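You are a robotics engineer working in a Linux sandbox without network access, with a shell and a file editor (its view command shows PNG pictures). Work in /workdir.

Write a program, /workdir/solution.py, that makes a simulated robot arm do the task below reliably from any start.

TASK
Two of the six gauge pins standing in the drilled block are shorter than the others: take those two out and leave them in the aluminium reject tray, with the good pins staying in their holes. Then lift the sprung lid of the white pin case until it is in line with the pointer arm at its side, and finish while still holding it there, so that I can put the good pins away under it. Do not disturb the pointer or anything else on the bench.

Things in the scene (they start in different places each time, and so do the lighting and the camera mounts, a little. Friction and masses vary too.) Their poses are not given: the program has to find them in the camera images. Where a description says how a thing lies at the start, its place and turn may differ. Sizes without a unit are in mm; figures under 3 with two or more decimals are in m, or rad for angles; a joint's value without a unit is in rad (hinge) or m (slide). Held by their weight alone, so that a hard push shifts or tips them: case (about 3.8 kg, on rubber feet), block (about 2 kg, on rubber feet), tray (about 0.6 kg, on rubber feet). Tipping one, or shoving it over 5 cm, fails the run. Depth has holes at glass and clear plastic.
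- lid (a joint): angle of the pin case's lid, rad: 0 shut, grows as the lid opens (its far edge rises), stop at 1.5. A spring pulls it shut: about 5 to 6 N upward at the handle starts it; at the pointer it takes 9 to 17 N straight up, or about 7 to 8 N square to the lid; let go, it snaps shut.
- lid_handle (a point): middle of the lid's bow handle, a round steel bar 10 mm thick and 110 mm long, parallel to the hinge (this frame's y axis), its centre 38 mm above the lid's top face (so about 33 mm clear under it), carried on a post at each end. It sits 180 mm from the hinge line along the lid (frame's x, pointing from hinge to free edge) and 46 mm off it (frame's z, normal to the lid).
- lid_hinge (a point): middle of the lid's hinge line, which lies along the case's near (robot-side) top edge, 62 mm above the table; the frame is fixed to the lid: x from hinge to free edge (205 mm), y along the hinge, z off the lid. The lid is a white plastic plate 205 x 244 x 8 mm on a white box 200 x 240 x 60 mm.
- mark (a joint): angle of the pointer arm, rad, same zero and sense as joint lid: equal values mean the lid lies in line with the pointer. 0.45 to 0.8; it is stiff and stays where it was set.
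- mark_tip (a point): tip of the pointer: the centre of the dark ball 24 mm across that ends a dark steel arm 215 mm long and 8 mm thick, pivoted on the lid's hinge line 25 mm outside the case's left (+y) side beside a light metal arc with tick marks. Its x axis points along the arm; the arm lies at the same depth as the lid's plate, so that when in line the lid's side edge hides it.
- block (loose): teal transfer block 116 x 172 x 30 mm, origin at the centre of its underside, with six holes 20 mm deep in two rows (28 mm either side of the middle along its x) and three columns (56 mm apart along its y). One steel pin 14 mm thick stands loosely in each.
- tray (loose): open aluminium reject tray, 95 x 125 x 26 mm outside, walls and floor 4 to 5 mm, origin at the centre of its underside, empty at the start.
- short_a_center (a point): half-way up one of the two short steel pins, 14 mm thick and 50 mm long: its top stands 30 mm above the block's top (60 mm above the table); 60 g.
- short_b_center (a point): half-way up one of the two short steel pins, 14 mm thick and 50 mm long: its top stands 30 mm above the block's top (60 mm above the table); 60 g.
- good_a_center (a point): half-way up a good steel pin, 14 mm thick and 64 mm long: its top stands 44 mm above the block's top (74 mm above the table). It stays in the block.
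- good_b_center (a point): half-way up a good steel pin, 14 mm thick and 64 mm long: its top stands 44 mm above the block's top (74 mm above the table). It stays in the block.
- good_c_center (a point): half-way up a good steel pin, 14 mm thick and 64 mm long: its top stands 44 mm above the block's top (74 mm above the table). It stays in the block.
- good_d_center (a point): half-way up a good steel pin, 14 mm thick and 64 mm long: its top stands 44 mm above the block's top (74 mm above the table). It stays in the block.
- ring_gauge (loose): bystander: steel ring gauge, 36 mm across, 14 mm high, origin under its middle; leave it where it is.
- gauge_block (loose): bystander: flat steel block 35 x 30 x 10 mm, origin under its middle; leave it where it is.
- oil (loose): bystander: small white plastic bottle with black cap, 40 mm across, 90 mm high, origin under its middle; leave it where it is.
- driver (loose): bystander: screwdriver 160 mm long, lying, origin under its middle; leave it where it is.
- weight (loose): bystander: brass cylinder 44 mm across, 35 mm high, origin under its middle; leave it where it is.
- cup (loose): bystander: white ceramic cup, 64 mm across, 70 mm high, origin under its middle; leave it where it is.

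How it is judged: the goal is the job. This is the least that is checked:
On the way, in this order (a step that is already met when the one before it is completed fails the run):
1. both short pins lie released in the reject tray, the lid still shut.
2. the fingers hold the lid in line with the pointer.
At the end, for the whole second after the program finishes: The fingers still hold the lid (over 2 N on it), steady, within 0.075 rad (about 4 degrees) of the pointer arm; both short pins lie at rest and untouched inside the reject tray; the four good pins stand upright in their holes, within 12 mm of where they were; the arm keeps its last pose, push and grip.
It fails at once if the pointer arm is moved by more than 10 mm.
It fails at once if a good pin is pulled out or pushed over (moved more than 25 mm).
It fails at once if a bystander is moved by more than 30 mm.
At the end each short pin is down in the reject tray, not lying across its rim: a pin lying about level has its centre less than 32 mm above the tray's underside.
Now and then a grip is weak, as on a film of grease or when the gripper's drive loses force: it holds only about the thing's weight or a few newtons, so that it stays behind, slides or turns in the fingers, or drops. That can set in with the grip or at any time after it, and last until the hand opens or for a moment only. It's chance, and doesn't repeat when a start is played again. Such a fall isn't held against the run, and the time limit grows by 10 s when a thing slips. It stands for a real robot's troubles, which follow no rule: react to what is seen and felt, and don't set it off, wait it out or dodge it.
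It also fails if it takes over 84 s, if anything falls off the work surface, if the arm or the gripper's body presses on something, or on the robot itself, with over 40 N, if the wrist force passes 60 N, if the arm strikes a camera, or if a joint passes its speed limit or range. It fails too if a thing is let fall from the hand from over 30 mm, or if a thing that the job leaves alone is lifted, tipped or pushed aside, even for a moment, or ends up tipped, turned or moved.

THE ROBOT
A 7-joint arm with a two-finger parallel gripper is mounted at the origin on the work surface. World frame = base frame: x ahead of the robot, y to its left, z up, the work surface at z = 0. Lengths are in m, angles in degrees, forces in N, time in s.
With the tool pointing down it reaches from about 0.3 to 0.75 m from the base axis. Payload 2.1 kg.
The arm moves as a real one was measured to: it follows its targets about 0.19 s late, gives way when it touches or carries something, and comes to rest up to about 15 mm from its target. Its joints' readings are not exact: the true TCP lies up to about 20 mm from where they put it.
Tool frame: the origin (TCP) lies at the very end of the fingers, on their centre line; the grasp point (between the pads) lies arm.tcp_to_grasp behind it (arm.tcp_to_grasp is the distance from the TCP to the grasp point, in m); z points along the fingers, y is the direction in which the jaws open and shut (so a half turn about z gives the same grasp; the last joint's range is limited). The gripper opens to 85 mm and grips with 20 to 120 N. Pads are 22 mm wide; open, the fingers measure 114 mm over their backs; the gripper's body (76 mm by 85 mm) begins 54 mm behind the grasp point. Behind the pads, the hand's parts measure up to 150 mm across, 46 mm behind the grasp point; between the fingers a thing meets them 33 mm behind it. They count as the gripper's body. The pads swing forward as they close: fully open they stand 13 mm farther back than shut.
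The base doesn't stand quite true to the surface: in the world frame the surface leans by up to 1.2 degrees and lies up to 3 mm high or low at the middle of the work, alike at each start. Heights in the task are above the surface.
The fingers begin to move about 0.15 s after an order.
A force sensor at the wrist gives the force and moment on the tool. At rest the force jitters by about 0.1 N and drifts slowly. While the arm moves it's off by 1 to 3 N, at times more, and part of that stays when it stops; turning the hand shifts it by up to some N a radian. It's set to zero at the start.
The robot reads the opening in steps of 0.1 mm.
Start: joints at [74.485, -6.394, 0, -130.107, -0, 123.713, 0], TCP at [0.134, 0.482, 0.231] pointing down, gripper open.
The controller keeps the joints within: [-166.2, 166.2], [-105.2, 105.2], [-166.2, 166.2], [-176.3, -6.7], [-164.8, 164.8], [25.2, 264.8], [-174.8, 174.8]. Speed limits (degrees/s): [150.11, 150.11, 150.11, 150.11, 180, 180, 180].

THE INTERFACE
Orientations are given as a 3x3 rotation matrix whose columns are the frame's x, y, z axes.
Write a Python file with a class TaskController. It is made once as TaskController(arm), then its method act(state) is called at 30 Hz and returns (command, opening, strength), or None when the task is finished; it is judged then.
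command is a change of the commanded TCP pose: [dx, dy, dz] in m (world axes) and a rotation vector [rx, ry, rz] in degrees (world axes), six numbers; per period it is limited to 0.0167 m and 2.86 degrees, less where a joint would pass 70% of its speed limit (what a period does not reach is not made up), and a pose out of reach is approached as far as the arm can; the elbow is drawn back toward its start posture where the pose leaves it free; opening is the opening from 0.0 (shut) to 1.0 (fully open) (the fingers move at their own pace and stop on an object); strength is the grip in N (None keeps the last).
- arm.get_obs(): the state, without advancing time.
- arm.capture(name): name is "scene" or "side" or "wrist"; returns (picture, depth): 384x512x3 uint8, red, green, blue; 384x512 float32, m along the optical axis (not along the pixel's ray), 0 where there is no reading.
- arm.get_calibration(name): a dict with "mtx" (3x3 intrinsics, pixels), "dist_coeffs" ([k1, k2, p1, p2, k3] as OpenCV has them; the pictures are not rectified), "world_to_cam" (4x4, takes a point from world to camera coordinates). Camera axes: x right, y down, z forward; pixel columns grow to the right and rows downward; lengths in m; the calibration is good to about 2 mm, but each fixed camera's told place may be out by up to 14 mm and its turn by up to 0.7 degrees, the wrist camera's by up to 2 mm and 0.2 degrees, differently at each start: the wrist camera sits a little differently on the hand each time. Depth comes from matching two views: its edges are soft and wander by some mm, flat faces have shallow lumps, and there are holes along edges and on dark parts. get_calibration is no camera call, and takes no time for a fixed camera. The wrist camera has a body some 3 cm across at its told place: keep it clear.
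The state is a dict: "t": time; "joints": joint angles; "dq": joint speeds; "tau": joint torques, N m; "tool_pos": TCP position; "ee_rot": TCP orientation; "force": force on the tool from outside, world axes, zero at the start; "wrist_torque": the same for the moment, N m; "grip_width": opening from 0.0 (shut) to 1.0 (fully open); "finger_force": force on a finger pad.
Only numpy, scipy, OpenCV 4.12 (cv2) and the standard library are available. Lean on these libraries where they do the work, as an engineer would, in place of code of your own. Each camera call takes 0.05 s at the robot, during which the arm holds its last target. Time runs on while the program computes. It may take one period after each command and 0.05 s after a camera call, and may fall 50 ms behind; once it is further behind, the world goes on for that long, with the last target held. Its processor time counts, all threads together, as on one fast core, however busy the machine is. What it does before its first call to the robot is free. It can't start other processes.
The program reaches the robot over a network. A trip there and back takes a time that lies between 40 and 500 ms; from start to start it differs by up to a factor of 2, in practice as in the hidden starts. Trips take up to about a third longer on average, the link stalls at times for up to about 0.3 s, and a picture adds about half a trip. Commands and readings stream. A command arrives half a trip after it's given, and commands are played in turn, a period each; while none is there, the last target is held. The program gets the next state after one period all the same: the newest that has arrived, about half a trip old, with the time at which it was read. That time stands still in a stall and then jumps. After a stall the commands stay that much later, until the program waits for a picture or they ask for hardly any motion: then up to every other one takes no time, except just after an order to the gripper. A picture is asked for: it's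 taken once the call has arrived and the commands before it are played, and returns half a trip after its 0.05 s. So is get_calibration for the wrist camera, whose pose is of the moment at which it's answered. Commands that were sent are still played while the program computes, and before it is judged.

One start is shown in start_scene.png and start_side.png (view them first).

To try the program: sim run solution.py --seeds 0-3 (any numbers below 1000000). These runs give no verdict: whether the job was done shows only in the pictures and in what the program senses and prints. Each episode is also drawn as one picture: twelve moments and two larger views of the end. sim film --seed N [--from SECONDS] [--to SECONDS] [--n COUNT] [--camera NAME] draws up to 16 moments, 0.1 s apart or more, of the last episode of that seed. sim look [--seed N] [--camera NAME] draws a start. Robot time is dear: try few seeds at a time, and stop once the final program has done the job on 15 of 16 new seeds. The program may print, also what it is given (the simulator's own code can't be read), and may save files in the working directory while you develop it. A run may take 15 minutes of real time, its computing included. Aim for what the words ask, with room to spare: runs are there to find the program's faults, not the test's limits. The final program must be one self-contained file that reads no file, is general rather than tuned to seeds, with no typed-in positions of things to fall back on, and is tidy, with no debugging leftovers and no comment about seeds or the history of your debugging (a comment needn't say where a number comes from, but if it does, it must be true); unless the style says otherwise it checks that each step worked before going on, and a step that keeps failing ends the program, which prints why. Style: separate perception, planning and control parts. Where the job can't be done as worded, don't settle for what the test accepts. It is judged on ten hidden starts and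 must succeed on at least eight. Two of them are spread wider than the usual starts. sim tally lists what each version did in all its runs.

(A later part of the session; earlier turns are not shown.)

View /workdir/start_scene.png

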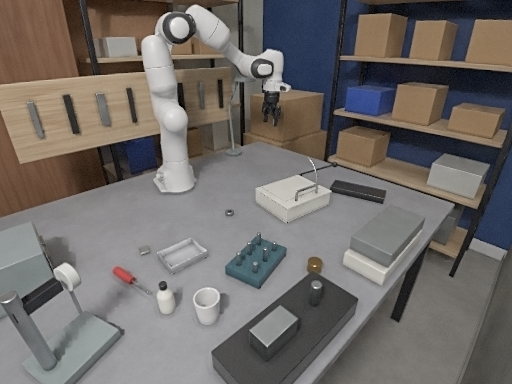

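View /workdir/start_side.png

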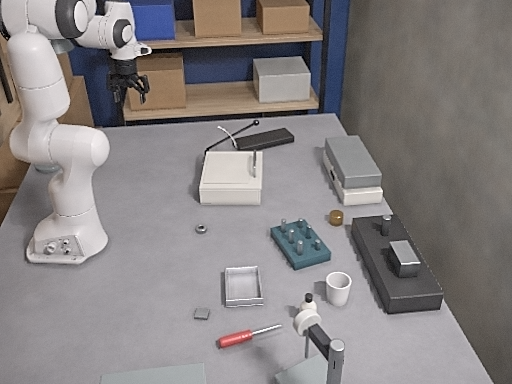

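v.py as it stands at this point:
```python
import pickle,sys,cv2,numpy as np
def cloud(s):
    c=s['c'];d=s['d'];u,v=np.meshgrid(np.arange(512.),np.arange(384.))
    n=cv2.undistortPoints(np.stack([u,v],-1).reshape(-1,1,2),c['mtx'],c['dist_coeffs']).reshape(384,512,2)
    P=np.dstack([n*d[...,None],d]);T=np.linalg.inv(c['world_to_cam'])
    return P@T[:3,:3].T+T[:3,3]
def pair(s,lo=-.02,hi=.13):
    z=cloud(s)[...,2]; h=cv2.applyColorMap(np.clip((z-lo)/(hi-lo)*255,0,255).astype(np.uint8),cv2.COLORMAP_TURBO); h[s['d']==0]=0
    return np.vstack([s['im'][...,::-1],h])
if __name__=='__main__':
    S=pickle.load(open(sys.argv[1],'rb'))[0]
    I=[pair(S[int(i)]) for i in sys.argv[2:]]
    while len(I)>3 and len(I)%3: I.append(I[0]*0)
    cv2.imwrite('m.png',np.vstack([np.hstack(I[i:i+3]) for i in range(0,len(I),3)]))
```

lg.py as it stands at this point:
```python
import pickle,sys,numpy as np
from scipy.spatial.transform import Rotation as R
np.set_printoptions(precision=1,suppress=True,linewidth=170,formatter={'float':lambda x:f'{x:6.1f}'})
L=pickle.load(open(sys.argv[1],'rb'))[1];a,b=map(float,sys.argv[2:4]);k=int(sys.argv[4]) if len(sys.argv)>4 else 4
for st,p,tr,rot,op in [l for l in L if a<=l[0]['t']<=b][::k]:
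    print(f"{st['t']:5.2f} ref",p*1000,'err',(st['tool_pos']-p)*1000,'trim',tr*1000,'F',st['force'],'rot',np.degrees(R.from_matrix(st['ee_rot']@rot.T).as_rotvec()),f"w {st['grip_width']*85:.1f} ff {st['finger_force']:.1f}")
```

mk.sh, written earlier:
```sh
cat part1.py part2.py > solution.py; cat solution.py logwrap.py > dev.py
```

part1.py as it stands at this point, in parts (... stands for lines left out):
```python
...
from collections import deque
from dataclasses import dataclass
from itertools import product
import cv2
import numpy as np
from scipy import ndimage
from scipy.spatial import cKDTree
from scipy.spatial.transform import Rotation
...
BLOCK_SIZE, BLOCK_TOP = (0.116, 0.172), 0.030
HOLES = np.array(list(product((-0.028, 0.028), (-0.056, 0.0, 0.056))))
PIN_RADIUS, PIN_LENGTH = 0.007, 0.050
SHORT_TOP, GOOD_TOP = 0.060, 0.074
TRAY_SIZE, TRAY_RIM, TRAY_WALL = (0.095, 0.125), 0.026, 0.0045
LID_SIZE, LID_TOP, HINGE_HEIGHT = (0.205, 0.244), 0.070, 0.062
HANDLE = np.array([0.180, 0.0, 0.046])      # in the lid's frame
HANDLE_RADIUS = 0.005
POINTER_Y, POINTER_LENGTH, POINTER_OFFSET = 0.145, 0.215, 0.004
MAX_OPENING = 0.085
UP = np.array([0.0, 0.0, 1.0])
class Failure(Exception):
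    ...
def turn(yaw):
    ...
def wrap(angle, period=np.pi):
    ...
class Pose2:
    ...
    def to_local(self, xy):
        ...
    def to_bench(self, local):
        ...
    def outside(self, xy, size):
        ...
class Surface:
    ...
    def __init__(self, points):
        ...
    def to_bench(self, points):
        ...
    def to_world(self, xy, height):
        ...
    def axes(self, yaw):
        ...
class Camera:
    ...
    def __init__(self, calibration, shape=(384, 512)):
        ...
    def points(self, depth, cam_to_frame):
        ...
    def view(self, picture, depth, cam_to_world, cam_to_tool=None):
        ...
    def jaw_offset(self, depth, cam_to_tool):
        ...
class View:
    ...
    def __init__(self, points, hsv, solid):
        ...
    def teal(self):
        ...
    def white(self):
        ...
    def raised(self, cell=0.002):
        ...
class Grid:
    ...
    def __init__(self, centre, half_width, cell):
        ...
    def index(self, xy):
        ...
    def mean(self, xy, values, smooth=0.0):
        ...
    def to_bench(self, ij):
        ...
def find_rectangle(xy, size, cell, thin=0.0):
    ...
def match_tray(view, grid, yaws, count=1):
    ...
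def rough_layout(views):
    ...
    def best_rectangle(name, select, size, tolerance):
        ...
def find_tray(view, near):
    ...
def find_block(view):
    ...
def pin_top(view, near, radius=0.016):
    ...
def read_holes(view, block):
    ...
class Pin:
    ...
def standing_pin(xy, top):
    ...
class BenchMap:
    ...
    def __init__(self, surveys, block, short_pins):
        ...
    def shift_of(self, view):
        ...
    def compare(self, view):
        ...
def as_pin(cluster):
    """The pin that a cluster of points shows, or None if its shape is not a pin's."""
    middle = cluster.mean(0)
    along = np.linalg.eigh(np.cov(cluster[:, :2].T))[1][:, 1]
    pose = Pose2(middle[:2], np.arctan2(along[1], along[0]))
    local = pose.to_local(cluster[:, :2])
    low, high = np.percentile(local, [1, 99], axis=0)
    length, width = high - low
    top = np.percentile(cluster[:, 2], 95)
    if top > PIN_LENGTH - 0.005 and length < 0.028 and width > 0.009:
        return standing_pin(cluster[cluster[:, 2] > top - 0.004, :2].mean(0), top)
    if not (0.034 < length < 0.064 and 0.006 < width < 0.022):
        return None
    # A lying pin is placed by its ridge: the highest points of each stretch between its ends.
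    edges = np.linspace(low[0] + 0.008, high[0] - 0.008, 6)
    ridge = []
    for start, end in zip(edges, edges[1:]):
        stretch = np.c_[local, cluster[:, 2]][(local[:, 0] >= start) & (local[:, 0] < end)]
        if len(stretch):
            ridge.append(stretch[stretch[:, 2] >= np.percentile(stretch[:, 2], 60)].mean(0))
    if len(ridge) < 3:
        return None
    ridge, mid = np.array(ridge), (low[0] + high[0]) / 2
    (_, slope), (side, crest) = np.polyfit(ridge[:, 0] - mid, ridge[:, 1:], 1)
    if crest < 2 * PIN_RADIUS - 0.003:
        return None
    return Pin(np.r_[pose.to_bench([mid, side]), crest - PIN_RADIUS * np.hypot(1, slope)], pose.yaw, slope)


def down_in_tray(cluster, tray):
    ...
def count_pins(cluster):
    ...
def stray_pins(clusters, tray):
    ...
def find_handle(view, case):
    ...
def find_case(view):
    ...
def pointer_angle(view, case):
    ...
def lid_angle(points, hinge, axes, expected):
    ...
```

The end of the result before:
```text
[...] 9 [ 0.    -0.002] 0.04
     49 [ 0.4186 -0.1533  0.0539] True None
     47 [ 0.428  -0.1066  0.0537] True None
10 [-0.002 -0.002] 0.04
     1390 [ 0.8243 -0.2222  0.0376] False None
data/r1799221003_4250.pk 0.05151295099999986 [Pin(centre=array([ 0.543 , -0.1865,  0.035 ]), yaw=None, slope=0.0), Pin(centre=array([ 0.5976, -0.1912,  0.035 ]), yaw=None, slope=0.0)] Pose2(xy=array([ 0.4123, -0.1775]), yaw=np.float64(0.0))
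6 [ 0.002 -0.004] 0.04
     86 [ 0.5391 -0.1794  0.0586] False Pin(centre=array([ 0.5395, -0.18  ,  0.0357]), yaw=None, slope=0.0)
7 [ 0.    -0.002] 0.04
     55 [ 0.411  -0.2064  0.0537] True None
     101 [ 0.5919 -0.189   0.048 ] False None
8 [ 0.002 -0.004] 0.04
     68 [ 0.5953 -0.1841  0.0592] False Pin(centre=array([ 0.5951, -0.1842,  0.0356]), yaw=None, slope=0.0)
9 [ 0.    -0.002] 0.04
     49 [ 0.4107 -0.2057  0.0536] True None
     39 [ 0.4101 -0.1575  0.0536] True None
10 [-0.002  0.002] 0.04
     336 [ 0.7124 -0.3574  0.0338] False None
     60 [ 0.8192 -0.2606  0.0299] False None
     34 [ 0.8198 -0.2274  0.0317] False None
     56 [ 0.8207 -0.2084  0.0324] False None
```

```bash
cd /workdir; sed -i 's/ and length < 0.028 and width > 0.009:/ and length < 0.028:/' part1.py; sed -i 's/0.006 < width < 0.022/0.005 < width < 0.022/' part1.py; sh mk.sh; sim run dev.py --seeds 0-2 | sed 's/np.float64//g; s/array//g'
```

```text
seed 0: ran (45.33 s, 1.07 s of it while the program computed)
  peaks (forces smoothed over 0.04 s; joint_speed as a share of its limit): {'wrist_N': 10.97, 'joint_speed': 0.43}
  printed:
    [  8.1 s] found everything; the pointer stands at 0.683 rad
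    [  9.8 s] DBG Pin(centre=([ 0.53829864, -0.00919717,  0.03540645]), yaw=None, slope=0.0) Grasp(xy=([ 0.53829864, -0.00919717]), height=(0.037406446377543055), yaw=(-0.5406827334073347), opening=0.036, width=0.014, below=0.027000000000000003, clearance=(0.016440905676209844))
    [ 19.2 s] 1 pin(s) in the tray
    [ 21.2 s] DBG Pin(centre=([0.53186995, 0.04491526, 0.03541837]), yaw=None, slope=0.0) Grasp(xy=([0.53186995, 0.04491526]), height=(0.03741836823090956), yaw=(0.08424792700031734), opening=0.036, width=0.014, below=0.027000000000000003, clearance=(0.036749418818658876))
    [ 32.2 s] 2 pin(s) in the tray
    [ 34.8 s] DBG handle moved [ 1.8 -0.3] [ 0.05197094 -0.00479347 -0.01702114] [ 0.04615546 -0.00034958 -0.01315555]
    [ 41.8 s] DBG lid 0.549 kin 0.535 F [-2.18614066 -9.72553598 -1.21129177]
    [ 43.5 s] DBG lid 0.674 kin 0.663 F [ -0.18253383 -10.18769822  -1.63581809]
    [ 43.7 s] holding the lid at 0.674 rad
    data/r1799221216_6249.pk
seed 1: ran (43.74 s, 0.98 s of it while the program computed)
  peaks (forces smoothed over 0.04 s; joint_speed as a share of its limit): {'wrist_N': 10.69, 'joint_speed': 0.45}
  printed:
    [  7.5 s] found everything; the pointer stands at 0.711 rad
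    [  9.0 s] DBG Pin(centre=([ 0.54215231, -0.17900224,  0.03535129]), yaw=None, slope=0.0) Grasp(xy=([ 0.54215231, -0.17900224]), height=(0.03735129433956014), yaw=(-0.8424993168383028), opening=0.036, width=0.014, below=0.027000000000000003, clearance=(0.02084406550527399))
    [ 17.9 s] 1 pin(s) in the tray
    [ 19.8 s] DBG Pin(centre=([ 0.59895582, -0.18490978,  0.03540617]), yaw=None, slope=0.0) Grasp(xy=([ 0.59895582, -0.18490978]), height=(0.03740616857493366), yaw=(-0.8230364517632204), opening=0.036, width=0.014, below=0.027000000000000003, clearance=(0.01947576714417857))
    [ 29.3 s] 2 pin(s) in the tray
    [ 32.9 s] DBG handle moved [0.4 0.1] [ 0.04938541 -0.0128427  -0.0158652 ] [ 0.04641477 -0.00794602 -0.01268503]
    [ 40.2 s] DBG lid 0.557 kin 0.555 F [-2.36510621 -9.35083074 -0.97315464]
    [ 41.9 s] DBG lid 0.699 kin 0.699 F [-0.221126   -9.8705249  -1.13455775]
    [ 42.1 s] holding the lid at 0.699 rad
    data/r1799221216_6250.pk
seed 2: ran (58.88 s, 1.52 s of it while the program computed)
  peaks (forces smoothed over 0.04 s; joint_speed as a share of its limit): {'wrist_N': 23.41, 'joint_speed': 0.55}
  printed:
    [  7.4 s] found everything; the pointer stands at 0.745 rad
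    [  9.2 s] DBG Pin(centre=([ 0.59850495, -0.10426127,  0.03525824]), yaw=None, slope=0.0) Grasp(xy=([ 0.59850495, -0.10426127]), height=(0.03725823926536563), yaw=(0.6129260647961686), opening=0.036, width=0.014, below=0.027000000000000003, clearance=(0.013961099231282687))
    [ 12.6 s] moving a pin: it slipped out of the fingers
    [ 15.7 s] moving a pin: from close by there is no such pin
    [ 20.2 s] DBG Pin(centre=([ 0.59826806, -0.10413039,  0.03526325]), yaw=None, slope=0.0) Grasp(xy=([ 0.59826806, -0.10413039]), height=(0.03726325408244667), yaw=(0.6130714454446606), opening=0.036, width=0.014, below=0.027000000000000003, clearance=(0.013852338260176032))
    [ 25.0 s] moving a pin: the jaws shut to 0.0 mm
    [ 29.5 s] DBG Pin(centre=([ 0.59823523, -0.10383625,  0.03524092]), yaw=None, slope=0.0) Grasp(xy=([ 0.59823523, -0.10383625]), height=(0.037240921568727374), yaw=(0.6135394347315225), opening=0.036, width=0.014, below=0.027000000000000003, clearance=(0.014005575705759245))
    [ 34.3 s] moving a pin: the jaws shut to 0.0 mm
    [ 38.8 s] DBG Pin(centre=([ 0.59746387, -0.10230712,  0.03543444]), yaw=None, slope=0.0) Grasp(xy=([ 0.59746387, -0.10230712]), height=(0.03743443617151274), yaw=(-0.6931896398057842), opening=0.036, width=0.014, below=0.027000000000000003, clearance=(0.01203101420179))
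    [ 40.9 s] moving a pin: the fingers met something on the way down
    [ 45.3 s] DBG Pin(centre=([ 0.59814225, -0.10427528,  0.03518   ]), yaw=None, slope=0.0) Grasp(xy=([ 0.59814225, -0.10427528]), height=(0.03718000222321812), yaw=(0.6128008099503308), opening=0.036, width=0.014, below=0.027000000000000003, clearance=(0.01252033002261661))
    [ 50.1 s] moving a pin: the jaws shut to 0.0 mm
    [ 54.5 s] DBG Pin(centre=([ 0.59656487, -0.10246048,  0.03601808]), yaw=None, slope=0.0) Grasp(xy=([ 0.59656487, -0.10246048]), height=(0.03801808118540703), yaw=(-0.6936900341920449), opening=0.036, width=0.014, below=0.027000000000000003, clearance=(0.012720631839397664))
    [ 56.8 s] moving a pin: the fingers met something on the way down
    Giving up: the short pins keep missing the tray
    data/r1799221216_6252.pk
seed 0 drawn, picture: /workdir/pics/film_19_0.png
seed 1 drawn, picture: /workdir/pics/film_19_1.png
seed 2 drawn, picture: /workdir/pics/film_19_2.png
3 run
```

View /workdir/pics/film_19_0.png

```bash
cd /workdir; python3 v.py data/r*6252.pk 6 7 8 10 12 14; python3 lg.py data/r*6252.pk 10.5 13 2; echo; python3 lg.py data/r*6252.pk 20.2 25 4;echo; python3 lg.py data/r*6249.pk 36 44 6
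```

View /workdir/m.png

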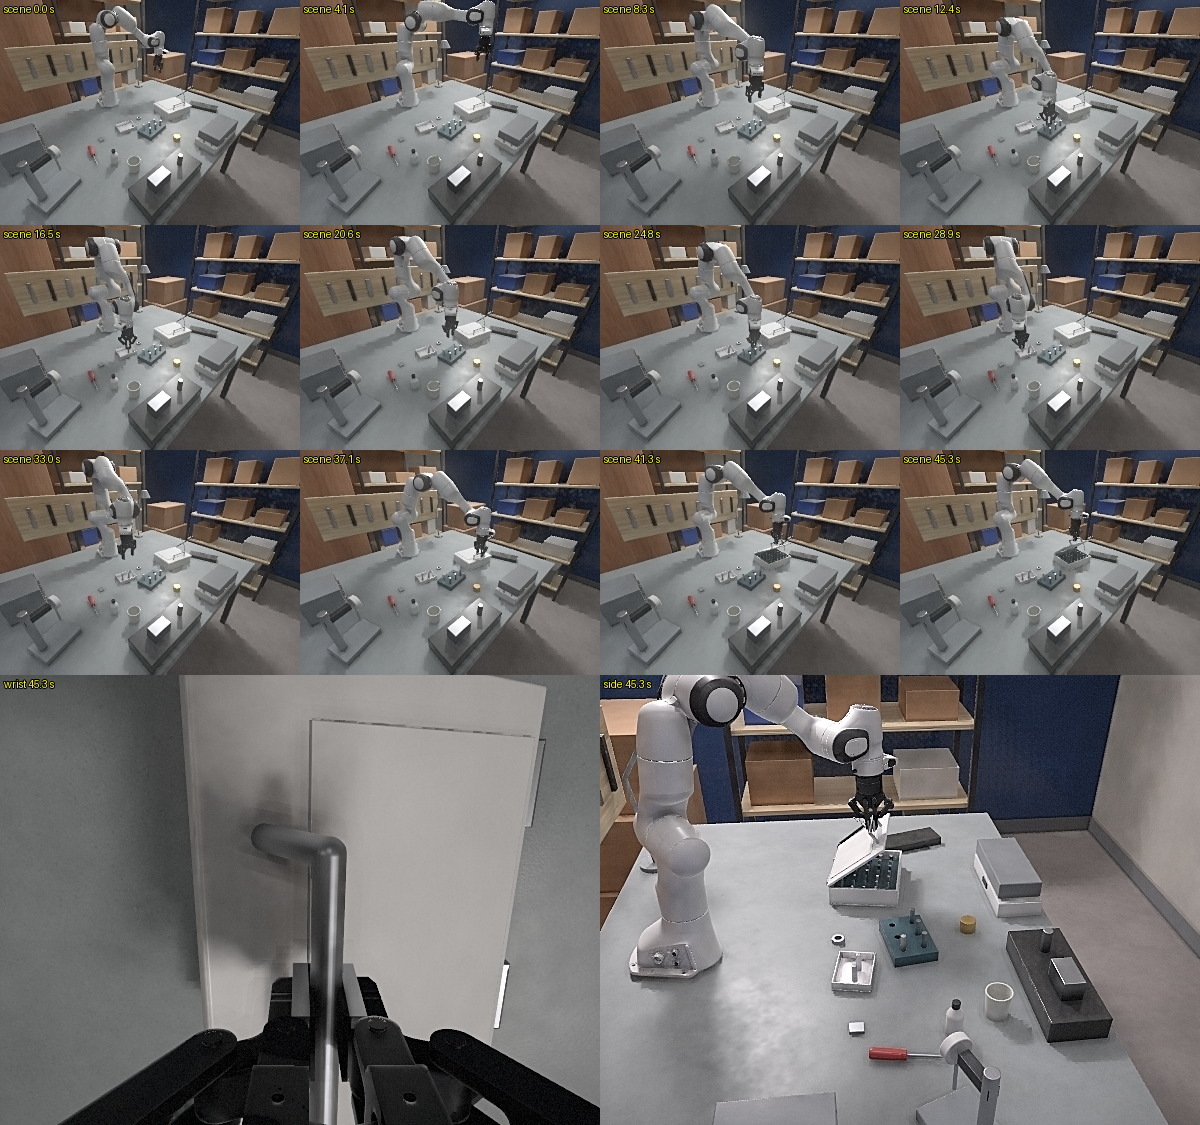

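```text
10.53 ref [ 596.4 -103.3   67.3] err [  -0.1    0.3   21.5] trim [   3.3   -2.7   -0.5] F [  -0.1   -0.0    0.3] rot [   0.5    0.4   -0.6] w 35.9 ff 0.0
10.59 ref [ 596.6 -103.3   62.4] err [   0.1    0.3   24.1] trim [   3.2   -2.7   -0.5] F [  -0.2   -0.2    0.6] rot [   0.5    0.4   -0.6] w 35.9 ff 0.0
10.66 ref [ 596.7 -103.4   58.0] err [   0.2    0.2   25.0] trim [   3.0   -2.7   -0.5] F [   0.4    0.1    0.0] rot [   0.4    0.3   -0.6] w 35.9 ff 0.0
10.72 ref [ 596.9 -103.5   54.3] err [   0.3    0.0   24.1] trim [   2.8   -2.6   -0.5] F [  -0.0    0.3    0.4] rot [   0.4    0.3   -0.6] w 35.9 ff 0.0
10.79 ref [ 597.0 -103.5   51.5] err [   0.3   -0.0   21.6] trim [   2.6   -2.5   -0.6] F [  -0.2   -0.5    0.2] rot [   0.4    0.4   -0.6] w 35.9 ff 0.0
10.86 ref [ 597.0 -103.6   50.0] err [   0.2   -0.2   17.6] trim [   2.5   -2.5   -0.6] F [  -0.3   -0.4    0.6] rot [   0.4    0.4   -0.6] w 35.9 ff 0.0
10.93 ref [ 597.1 -103.6   49.8] err [   0.1   -0.2   12.5] trim [   2.4   -2.4   -0.6] F [   0.0   -0.5    0.4] rot [   0.4    0.4   -0.6] w 35.9 ff 0.0
10.99 ref [ 597.1 -103.6   49.8] err [  -0.1   -0.3    8.0] trim [   2.4   -2.3   -0.6] F [   0.2   -0.3   -0.2] rot [   0.4    0.5   -0.5] w 35.9 ff 0.0
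11.06 ref [ 597.1 -103.6   49.8] err [  -0.4   -0.2    4.4] trim [   2.4   -2.3   -0.6] F [  -0.2   -0.2   -0.1] rot [   0.4    0.5   -0.5] w 35.9 ff 0.0
11.12 ref [ 597.1 -103.6   49.8] err [  -0.6   -0.2    2.2] trim [   2.4   -2.3   -0.6] F [  -0.2   -0.1    0.1] rot [   0.4    0.6   -0.5] w 35.9 ff 0.0
11.19 ref [ 597.1 -103.6   49.8] err [  -0.7   -0.1    1.2] trim [   2.5   -2.2   -0.6] F [  -0.1   -0.2    0.0] rot [   0.4    0.6   -0.5] w 35.9 ff 0.0
11.26 ref [ 597.1 -103.6   49.8] err [  -0.7   -0.1    1.1] trim [   2.6   -2.2   -0.6] F [  -0.1   -0.1    0.4] rot [   0.4    0.6   -0.5] w 35.9 ff 0.0
11.32 ref [ 597.1 -103.6   49.8] err [  -0.6   -0.0    1.1] trim [   2.6   -2.2   -0.6] F [  -0.2   -0.2    0.3] rot [   0.4    0.6   -0.5] w 35.9 ff 0.0
11.39 ref [ 597.1 -103.6   49.8] err [  -0.5    0.0    1.1] trim [   2.6   -2.2   -0.6] F [  -0.3   -0.3    0.3] rot [   0.4    0.6   -0.4] w 35.9 ff 0.0
11.46 ref [ 597.1 -103.6   49.8] err [  -0.5    0.0    1.1] trim [   2.6   -2.2   -0.6] F [  -0.2   -0.1    0.3] rot [   0.4    0.6   -0.4] w 35.9 ff 0.0
11.53 ref [ 597.1 -103.6   49.8] err [  -0.5    0.0    1.1] trim [   2.6   -2.2   -0.6] F [  -0.1   -0.2    0.1] rot [   0.4    0.6   -0.4] w 27.7 ff 0.0
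11.59 ref [ 597.1 -103.6   49.8] err [  -0.5    0.0    1.1] trim [   2.6   -2.2   -0.6] F [  -0.1   -0.2    0.1] rot [   0.4    0.6   -0.4] w 17.8 ff 0.0
11.66 ref [ 597.1 -103.6   49.8] err [  -0.4    0.3    1.2] trim [   2.6   -2.2   -0.6] F [  -1.5    0.0    2.3] rot [   0.4    0.6   -0.4] w 12.3 ff 39.9
11.72 ref [ 597.1 -103.6   49.8] err [  -0.4    0.3    1.2] trim [   2.6   -2.2   -0.6] F [  -1.6    0.1    2.3] rot [   0.4    0.6   -0.3] w 12.3 ff 39.9
11.79 ref [ 597.0 -103.6   51.3] err [  -0.3    0.3   -0.4] trim [   2.6   -2.2   -0.6] F [  -1.6    0.2    2.3] rot [   0.4    0.6   -0.3] w 12.3 ff 39.9
11.86 ref [ 596.8 -103.5   55.7] err [  -0.1    0.5   -4.8] trim [   2.6   -2.2   -0.6] F [  -0.9    0.0    1.1] rot [   0.4    0.6   -0.3] w 12.3 ff 39.7
11.93 ref [ 596.6 -103.4   62.3] err [   0.2    0.5  -11.4] trim [   2.6   -2.2   -0.6] F [  -0.3   -0.1   -0.1] rot [   0.4    0.6   -0.3] w 13.7 ff 4.7
11.99 ref [ 596.2 -103.2   70.7] err [   0.5    0.4  -19.8] trim [   2.6   -2.2   -0.6] F [  -0.6    0.0   -0.1] rot [   0.4    0.6   -0.3] w 13.7 ff 4.0
12.06 ref [ 595.9 -103.0   80.4] err [   1.3    0.2  -29.1] trim [   2.6   -2.2   -0.6] F [  -1.1    0.5   -0.6] rot [   0.4    0.5   -0.3] w 13.7 ff 3.8
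12.12 ref [ 595.5 -102.8   90.8] err [   2.6    0.3  -38.3] trim [   2.6   -2.2   -0.6] F [  -1.1    1.1   -1.3] rot [   0.4    0.4   -0.2] w 13.7 ff 3.7
12.19 ref [ 595.0 -102.6  101.4] err [   4.5    0.8  -46.0] trim [   2.6   -2.2   -0.6] F [  -1.0    1.0   -0.8] rot [   0.4    0.1   -0.2] w 13.7 ff 3.7
12.26 ref [ 594.6 -102.4  111.9] err [   6.5    1.2  -50.9] trim [   2.6   -2.2   -0.6] F [  -0.5    0.5   -1.3] rot [   0.4   -0.2   -0.1] w 13.7 ff 2.9
12.32 ref [ 594.3 -102.3  121.5] err [   8.4    1.0  -52.4] trim [   2.6   -2.2   -0.6] F [  -0.2    0.3   -0.7] rot [   0.4   -0.4   -0.1] w 13.7 ff 1.0
12.39 ref [ 593.9 -102.1  129.9] err [  10.1    0.3  -50.3] trim [   2.6   -2.2   -0.6] F [   0.0    0.1   -0.4] rot [   0.4   -0.6   -0.0] w 6.5 ff 0.0
12.46 ref [ 593.7 -102.0  136.5] err [  11.4   -0.5  -45.0] trim [   2.6   -2.2   -0.6] F [   0.4   -0.8    0.1] rot [   0.3   -0.7   -0.0] w 0.1 ff 0.0
12.53 ref [ 593.5 -101.9  140.9] err [  12.1   -1.1  -37.1] trim [   2.6   -2.2   -0.6] F [   0.4   -1.2   -0.2] rot [   0.3   -0.8   -0.1] w 0.0 ff 0.0
12.59 ref [ 593.5 -101.9  142.4] err [  12.1   -1.5  -27.1] trim [   2.6   -2.2   -0.6] F [  -0.1   -0.9   -0.0] rot [   0.3   -0.9   -0.1] w 0.0 ff 0.0
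12.66 ref [ 594.6 -101.8  144.4] err [  10.6   -1.6  -18.9] trim [   1.0   -2.1   -0.7] F [   0.3   -0.6    1.1] rot [   0.3   -1.0    0.9] w 0.0 ff 0.0
12.72 ref [ 597.7 -101.6  149.7] err [   6.9   -1.7  -16.2] trim [  -0.6   -1.9   -0.8] F [   0.6   -0.6    1.3] rot [   0.2   -1.1    3.6] w 0.0 ff 0.0
12.79 ref [ 602.4 -101.2  157.7] err [   1.8   -1.9  -18.7] trim [  -2.2   -1.7   -0.8] F [   0.0    0.2    1.1] rot [  -0.0   -1.1    7.6] w 0.0 ff 0.0
12.86 ref [ 608.2 -100.8  167.6] err [  -4.3   -2.3  -25.2] trim [  -3.7   -1.5   -0.9] F [  -0.1    0.4    0.6] rot [  -0.3   -1.1   12.3] w 0.0 ff 0.0
12.93 ref [ 614.6 -100.3  178.5] err [ -11.2   -2.6  -34.1] trim [  -5.1   -1.4   -0.7] F [  -0.8    0.0   -0.3] rot [  -0.4   -0.9   16.4] w 0.0 ff 0.0
12.99 ref [ 621.3  -99.8  189.9] err [ -17.7   -3.1  -42.5] trim [  -5.9   -1.2   -0.3] F [  -0.4   -0.3   -0.6] rot [  -0.5   -0.8   19.6] w 0.0 ff 0.0

20.40 ref [ 594.8 -102.9  114.9] err [ -19.5   -9.5    2.7] trim [  26.4   13.8   -3.5] F [   0.1   -0.1    0.0] rot [   1.4    0.6    4.4] w 35.9 ff 0.0
20.53 ref [ 595.1 -102.7  101.9] err [ -19.6   -9.8   16.3] trim [  26.5   13.7   -3.0] F [   0.0   -0.1   -0.0] rot [   1.4    0.5    4.3] w 35.9 ff 0.0
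20.67 ref [ 595.4 -102.5   90.8] err [ -19.8  -10.0   27.2] trim [  26.6   13.7   -2.6] F [  -0.0   -0.2    0.3] rot [   1.4    0.4    4.3] w 35.9 ff 0.0
20.80 ref [ 595.4 -102.5   90.2] err [ -19.4   -9.9   23.3] trim [  26.7   13.6   -2.0] F [  -0.1    0.0    0.8] rot [   1.4    0.3    4.3] w 35.9 ff 0.0
20.93 ref [ 595.4 -102.5   90.2] err [ -19.8   -9.7   13.9] trim [  26.7   13.6   -1.5] F [   0.1   -0.2   -0.1] rot [   1.5    0.5    4.3] w 35.9 ff 0.0
21.07 ref [ 595.4 -102.5   90.2] err [ -20.3   -9.4    8.3] trim [  26.8   13.4   -1.7] F [  -0.1    0.2   -0.2] rot [   1.6    0.6    4.3] w 35.9 ff 0.0
21.20 ref [ 595.4 -102.5   90.2] err [ -20.3   -9.5    7.8] trim [  26.7   13.2   -3.3] F [  -0.2   -0.1    0.0] rot [   1.6    0.7    4.3] w 35.9 ff 0.0
21.33 ref [ 595.4 -102.5   90.2] err [ -20.3   -9.8    7.8] trim [  26.6   13.0   -4.7] F [  -0.2    0.0    0.4] rot [   1.6    0.6    4.3] w 35.9 ff 0.0
21.47 ref [ 595.4 -102.5   90.2] err [ -20.2  -10.3    7.8] trim [  26.4   13.0   -5.7] F [  -0.2   -0.1    0.1] rot [   1.6    0.6    4.4] w 35.9 ff 0.0
21.60 ref [ 595.4 -102.5   88.5] err [ -20.2  -10.6    9.4] trim [  26.2   13.0   -6.5] F [  -0.3   -0.2    0.3] rot [   1.5    0.6    4.4] w 35.9 ff 0.0
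21.73 ref [ 595.7 -102.7   82.0] err [ -20.3  -10.6   15.0] trim [  26.0   13.1   -7.1] F [  -0.1   -0.1    0.5] rot [   1.5    0.6    4.4] w 35.9 ff 0.0
21.87 ref [ 596.0 -102.9   72.7] err [ -20.3  -10.5   22.1] trim [  26.0   13.4   -6.7] F [   0.1   -0.7    0.6] rot [   1.4    0.5    4.4] w 35.9 ff 0.0
22.00 ref [ 596.4 -103.1   62.9] err [ -20.4  -10.3   26.1] trim [  26.1   13.7   -5.4] F [   0.3   -0.5    0.4] rot [   1.4    0.5    4.4] w 35.9 ff 0.0
22.13 ref [ 596.7 -103.2   54.7] err [ -20.8  -10.1   25.3] trim [  26.3   13.9   -4.2] F [  -0.3   -0.5    1.0] rot [   1.4    0.5    4.4] w 35.9 ff 0.0
22.27 ref [ 596.9 -103.3   50.4] err [ -20.9   -9.8   20.1] trim [  26.4   13.9   -3.3] F [  -0.2   -0.6    0.1] rot [   1.5    0.5    4.4] w 35.9 ff 0.0
22.40 ref [ 596.9 -103.3   50.2] err [ -21.0   -9.6   12.3] trim [  26.5   13.8   -2.5] F [  -0.1   -0.5    0.4] rot [   1.5    0.6    4.4] w 35.9 ff 0.0
22.53 ref [ 596.9 -103.3   50.2] err [ -21.3   -9.6    7.8] trim [  26.7   13.6   -1.9] F [  -0.0   -0.4   -0.3] rot [   1.5    0.7    4.4] w 35.9 ff 0.0
22.67 ref [ 596.9 -103.3   50.2] err [ -21.4   -9.7    7.3] trim [  26.8   13.3   -2.4] F [  -0.1   -0.2    0.1] rot [   1.5    0.7    4.4] w 35.9 ff 0.0
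22.80 ref [ 596.9 -103.3   50.2] err [ -21.4   -9.9    7.3] trim [  26.7   13.1   -3.8] F [  -0.2   -0.4    0.3] rot [   1.5    0.7    4.4] w 35.9 ff 0.0
22.93 ref [ 596.9 -103.3   50.2] err [ -21.4  -10.2    7.3] trim [  26.6   13.0   -4.8] F [  -0.1   -0.3    0.2] rot [   1.4    0.7    4.4] w 35.9 ff 0.0
23.07 ref [ 596.9 -103.3   50.2] err [ -21.4  -10.6    7.3] trim [  26.5   12.9   -5.7] F [  -0.2   -0.1    0.2] rot [   1.4    0.7    4.5] w 35.9 ff 0.0
23.20 ref [ 596.9 -103.3   50.2] err [ -21.3  -10.9    7.2] trim [  26.3   12.9   -6.3] F [  -0.1   -0.1    0.4] rot [   1.4    0.6    4.5] w 35.9 ff 0.0
23.33 ref [ 596.9 -103.3   50.2] err [ -21.3  -11.0    6.7] trim [  26.2   13.0   -6.8] F [  -0.1   -0.1    0.5] rot [   1.4    0.6    4.5] w 35.9 ff 0.0
23.47 ref [ 596.9 -103.3   50.2] err [ -21.3  -11.0    6.0] trim [  26.1   13.1   -6.9] F [  -0.2   -0.2    0.3] rot [   1.3    0.6    4.5] w 35.9 ff 0.0
23.60 ref [ 596.9 -103.3   50.2] err [ -21.4  -11.0    5.4] trim [  26.1   13.1   -6.9] F [  -0.3   -0.2    0.4] rot [   1.3    0.7    4.5] w 35.9 ff 0.0
23.73 ref [ 596.9 -103.3   50.2] err [ -21.4  -11.0    5.1] trim [  26.1   13.2   -6.8] F [  -0.1   -0.1    0.3] rot [   1.3    0.7    4.5] w 35.9 ff 0.0
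23.87 ref [ 596.9 -103.3   50.2] err [ -21.4  -11.0    5.1] trim [  26.1   13.2   -6.7] F [  -0.2   -0.3    0.3] rot [   1.3    0.7    4.5] w 35.9 ff 0.0
24.00 ref [ 596.9 -103.3   50.2] err [ -21.4  -10.9    5.1] trim [  26.1   13.2   -6.7] F [  -0.2   -0.2    0.4] rot [   1.3    0.7    4.5] w 35.9 ff 0.0
24.13 ref [ 596.9 -103.3   50.2] err [ -21.4  -11.0    5.1] trim [  26.1   13.2   -6.7] F [  -0.2   -0.2    0.4] rot [   1.3    0.7    4.5] w 22.8 ff 0.0
24.24 ref [ 596.9 -103.3   50.2] err [ -21.4  -11.0    5.1] trim [  26.1   13.2   -6.7] F [  -0.1   -0.1    0.4] rot [   1.3    0.7    4.5] w 6.6 ff 0.0
24.40 ref [ 596.9 -103.3   50.2] err [ -21.4  -11.1    5.1] trim [  26.1   13.2   -6.7] F [  -0.2   -0.3    0.4] rot [   1.3    0.7    4.5] w 0.0 ff 0.0
24.53 ref [ 596.9 -103.3   50.2] err [ -21.4  -11.1    5.1] trim [  26.1   13.2   -6.7] F [  -0.2   -0.2    0.4] rot [   1.2    0.7    4.5] w 0.0 ff 0.0
24.67 ref [ 596.9 -103.3   50.2] err [ -21.4  -11.1    5.1] trim [  26.1   13.2   -6.7] F [  -0.1   -0.4    0.4] rot [   1.2    0.7    4.5] w 1.4 ff 0.0
24.80 ref [ 596.9 -103.3   50.2] err [ -21.4  -11.1    5.1] trim [  26.1   13.2   -6.7] F [  -0.1   -0.1    0.4] rot [   1.2    0.7    4.6] w 20.6 ff 0.0
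24.93 ref [ 596.9 -103.3   50.2] err [ -21.4  -11.2    5.1] trim [  26.1   13.2   -6.7] F [  -0.2   -0.2    0.4] rot [   1.2    0.7    4.6] w 35.9 ff 0.0

36.02 ref [ 558.5  295.5  129.5] err [  -1.9   -0.9    6.8] trim [   1.7    2.8    0.0] F [  -0.3   -0.0    0.4] rot [  -0.4    0.5   -0.3] w 40.0 ff 0.0
36.21 ref [ 559.3  295.5  115.3] err [  -1.6   -1.4   20.8] trim [   2.1    3.3    0.3] F [  -0.2   -0.2    0.5] rot [  -0.5    0.3   -0.3] w 40.0 ff 0.0
36.41 ref [ 560.0  295.4  102.3] err [  -0.4   -1.0   26.9] trim [   1.9    3.9    0.3] F [  -0.4    0.8   -0.1] rot [  -0.5    0.1   -0.3] w 40.0 ff 0.0
36.62 ref [ 560.2  295.4   97.8] err [   0.8   -0.1   15.4] trim [   1.2    4.2    0.3] F [  -0.2    0.6    0.2] rot [  -0.5    0.2   -0.2] w 40.0 ff 0.0
36.82 ref [ 560.2  295.4   97.8] err [   1.1    0.2    3.6] trim [   0.6    4.1    0.3] F [   0.1   -0.1   -0.2] rot [  -0.6    0.3   -0.2] w 40.0 ff 0.0
37.02 ref [ 560.2  295.4   97.8] err [   1.1    0.2    1.9] trim [   0.1    4.0   -0.3] F [   0.1    0.2    0.1] rot [  -0.8    0.3   -0.1] w 40.0 ff 0.0
37.22 ref [ 560.2  295.4   97.8] err [   1.2    0.4    1.8] trim [  -0.4    3.9   -1.1] F [   0.1    0.0    0.4] rot [  -0.9    0.2   -0.2] w 40.0 ff 0.0
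37.41 ref [ 560.2  295.4   97.8] err [   1.2    0.5    1.7] trim [  -0.9    3.7   -1.8] F [   0.1    0.1    0.3] rot [  -0.9    0.2   -0.3] w 40.0 ff 0.0
37.62 ref [ 560.2  295.4   97.8] err [   1.2    0.7    1.6] trim [  -1.5    3.4   -2.6] F [   0.1   -0.0    0.2] rot [  -0.9    0.2   -0.3] w 40.0 ff 0.0
37.82 ref [ 560.2  295.4   97.8] err [   1.2    0.7    1.4] trim [  -2.0    3.1   -3.2] F [  -0.0   -0.0    0.3] rot [  -0.9    0.2   -0.4] w 40.0 ff 0.0
38.02 ref [ 560.2  295.4   97.8] err [   0.8    0.5    0.7] trim [  -2.3    2.9   -3.6] F [  -0.2    0.2    0.2] rot [  -0.9    0.2   -0.4] w 40.0 ff 0.0
38.22 ref [ 560.2  295.4   97.8] err [   0.4    0.2   -0.1] trim [  -2.3    2.9   -3.6] F [   0.0   -0.2    0.2] rot [  -0.9    0.2   -0.4] w 39.4 ff 0.0
38.42 ref [ 560.2  295.4   97.8] err [  -1.9    0.8   -1.1] trim [  -2.3    2.9   -3.6] F [ -11.0   -2.4    8.5] rot [  -0.8    0.5   -0.4] w 10.7 ff 5.2
38.62 ref [ 560.0  295.4   98.3] err [  -2.8    0.9   -1.0] trim [  -2.3    2.9   -3.6] F [  -1.6    0.3    1.0] rot [  -0.8    0.5   -0.2] w 7.9 ff 58.5
38.82 ref [ 558.8  295.6  102.2] err [  -1.5    0.7   -5.0] trim [  -2.3    2.9   -3.6] F [  -1.2    0.4    1.2] rot [  -0.9    0.4   -0.1] w 7.9 ff 58.5
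39.02 ref [ 556.2  296.1  109.4] err [   1.0    0.2  -12.1] trim [  -2.3    2.9   -3.6] F [  -1.2    0.0    0.9] rot [  -0.9    0.4   -0.1] w 7.9 ff 58.5
39.22 ref [ 552.3  296.8  118.9] err [   5.0   -0.3  -21.4] trim [  -2.3    2.9   -3.6] F [  -1.7   -0.7   -2.3] rot [  -0.9    0.4   -0.1] w 7.9 ff 58.3
39.42 ref [ 546.9  297.7  130.1] err [  10.2   -1.2  -31.7] trim [  -2.3    2.9   -3.6] F [  -0.1   -1.1   -5.7] rot [  -1.0    0.3   -0.1] w 7.9 ff 58.3
39.62 ref [ 540.0  299.0  142.0] err [  15.6   -2.1  -38.1] trim [  -2.3    2.9   -3.6] F [   0.4   -1.5   -6.0] rot [  -0.9   -0.0    0.0] w 7.9 ff 58.3
39.81 ref [ 531.9  300.5  154.0] err [  20.3   -3.0  -39.9] trim [  -2.3    2.9   -3.6] F [  -0.2   -2.6   -7.7] rot [  -0.8   -0.3    0.2] w 7.9 ff 58.2
40.01 ref [ 522.9  302.1  165.3] err [  24.5   -3.9  -39.5] trim [  -2.3    2.9   -3.6] F [   1.5   -2.2   -8.8] rot [  -0.8   -0.6    0.5] w 7.9 ff 58.1
40.22 ref [ 513.5  303.8  175.3] err [  27.9   -4.6  -37.4] trim [  -2.3    2.9   -3.6] F [   2.3   -2.4   -8.2] rot [  -0.8   -0.8    0.7] w 7.9 ff 58.1
40.42 ref [ 504.5  305.5  183.7] err [  30.0   -5.2  -33.9] trim [  -2.3    2.9   -3.6] F [   3.4   -2.8   -8.1] rot [  -0.7   -0.9    0.7] w 7.9 ff 58.1
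40.62 ref [ 496.6  306.9  190.2] err [  30.7   -5.4  -29.8] trim [  -2.3    2.9   -3.6] F [   4.4   -2.8   -8.0] rot [  -0.7   -1.1    0.7] w 7.9 ff 58.1
40.81 ref [ 490.6  308.0  194.7] err [  30.3   -5.4  -25.9] trim [  -2.3    2.9   -3.6] F [   5.0   -3.2   -7.2] rot [  -0.6   -1.3    0.7] w 7.9 ff 58.2
41.02 ref [ 487.2  308.7  197.0] err [  27.9   -5.1  -21.4] trim [  -2.3    2.9   -3.6] F [   5.4   -2.4   -7.0] rot [  -0.5   -1.5    0.7] w 7.9 ff 58.2
41.22 ref [ 486.8  308.8  197.3] err [  24.1   -4.4  -17.1] trim [  -2.3    2.9   -3.6] F [   6.0   -3.3   -6.7] rot [  -0.5   -1.6    0.6] w 7.9 ff 58.2
41.42 ref [ 486.8  308.8  197.3] err [  22.6   -4.2  -15.6] trim [  -2.3    2.9   -3.6] F [   6.5   -2.7   -7.0] rot [  -0.5   -1.7    0.6] w 7.9 ff 58.2
41.62 ref [ 486.8  308.8  197.3] err [  22.5   -4.2  -15.5] trim [  -2.3    2.9   -3.6] F [   6.5   -2.4   -6.8] rot [  -0.5   -1.7    0.6] w 7.9 ff 58.2
41.82 ref [ 486.8  308.8  197.3] err [  22.5   -4.2  -15.5] trim [  -2.3    2.9   -3.6] F [   6.5   -2.5   -6.8] rot [  -0.5   -1.7    0.7] w 7.9 ff 58.2
42.19 ref [ 483.3  309.4  199.6] err [  26.0   -4.8  -17.8] trim [  -2.3    2.9   -3.6] F [   6.6   -2.4   -6.9] rot [  -0.5   -1.8    0.7] w 7.9 ff 58.2
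42.39 ref [ 475.6  310.8  204.3] err [  33.2   -6.1  -22.1] trim [  -2.3    2.9   -3.6] F [   6.9   -3.2   -6.8] rot [  -0.5   -1.8    0.6] w 7.9 ff 58.2
42.58 ref [ 468.2  312.2  208.3] err [  37.4   -6.9  -22.8] trim [  -2.3    2.9   -3.6] F [   7.0   -4.1   -5.6] rot [  -0.5   -1.8    0.6] w 7.8 ff 58.3
42.79 ref [ 465.5  312.7  209.7] err [  32.8   -6.1  -17.6] trim [  -2.3    2.9   -3.6] F [   8.0   -4.7   -3.5] rot [  -0.5   -1.9    0.6] w 7.8 ff 58.7
42.99 ref [ 465.5  312.7  209.7] err [  27.2   -5.2  -12.8] trim [  -2.3    2.9   -3.6] F [   7.6   -3.1   -5.5] rot [  -0.4   -2.0    0.6] w 7.8 ff 58.3
43.19 ref [ 465.5  312.7  209.7] err [  25.9   -5.0  -11.8] trim [  -2.3    2.9   -3.6] F [   8.0   -3.1   -5.3] rot [  -0.4   -2.1    0.6] w 7.8 ff 58.3
43.39 ref [ 465.5  312.7  209.7] err [  25.9   -5.0  -11.8] trim [  -2.3    2.9   -3.6] F [   7.9   -3.3   -5.5] rot [  -0.4   -2.1    0.6] w 7.8 ff 58.3
```

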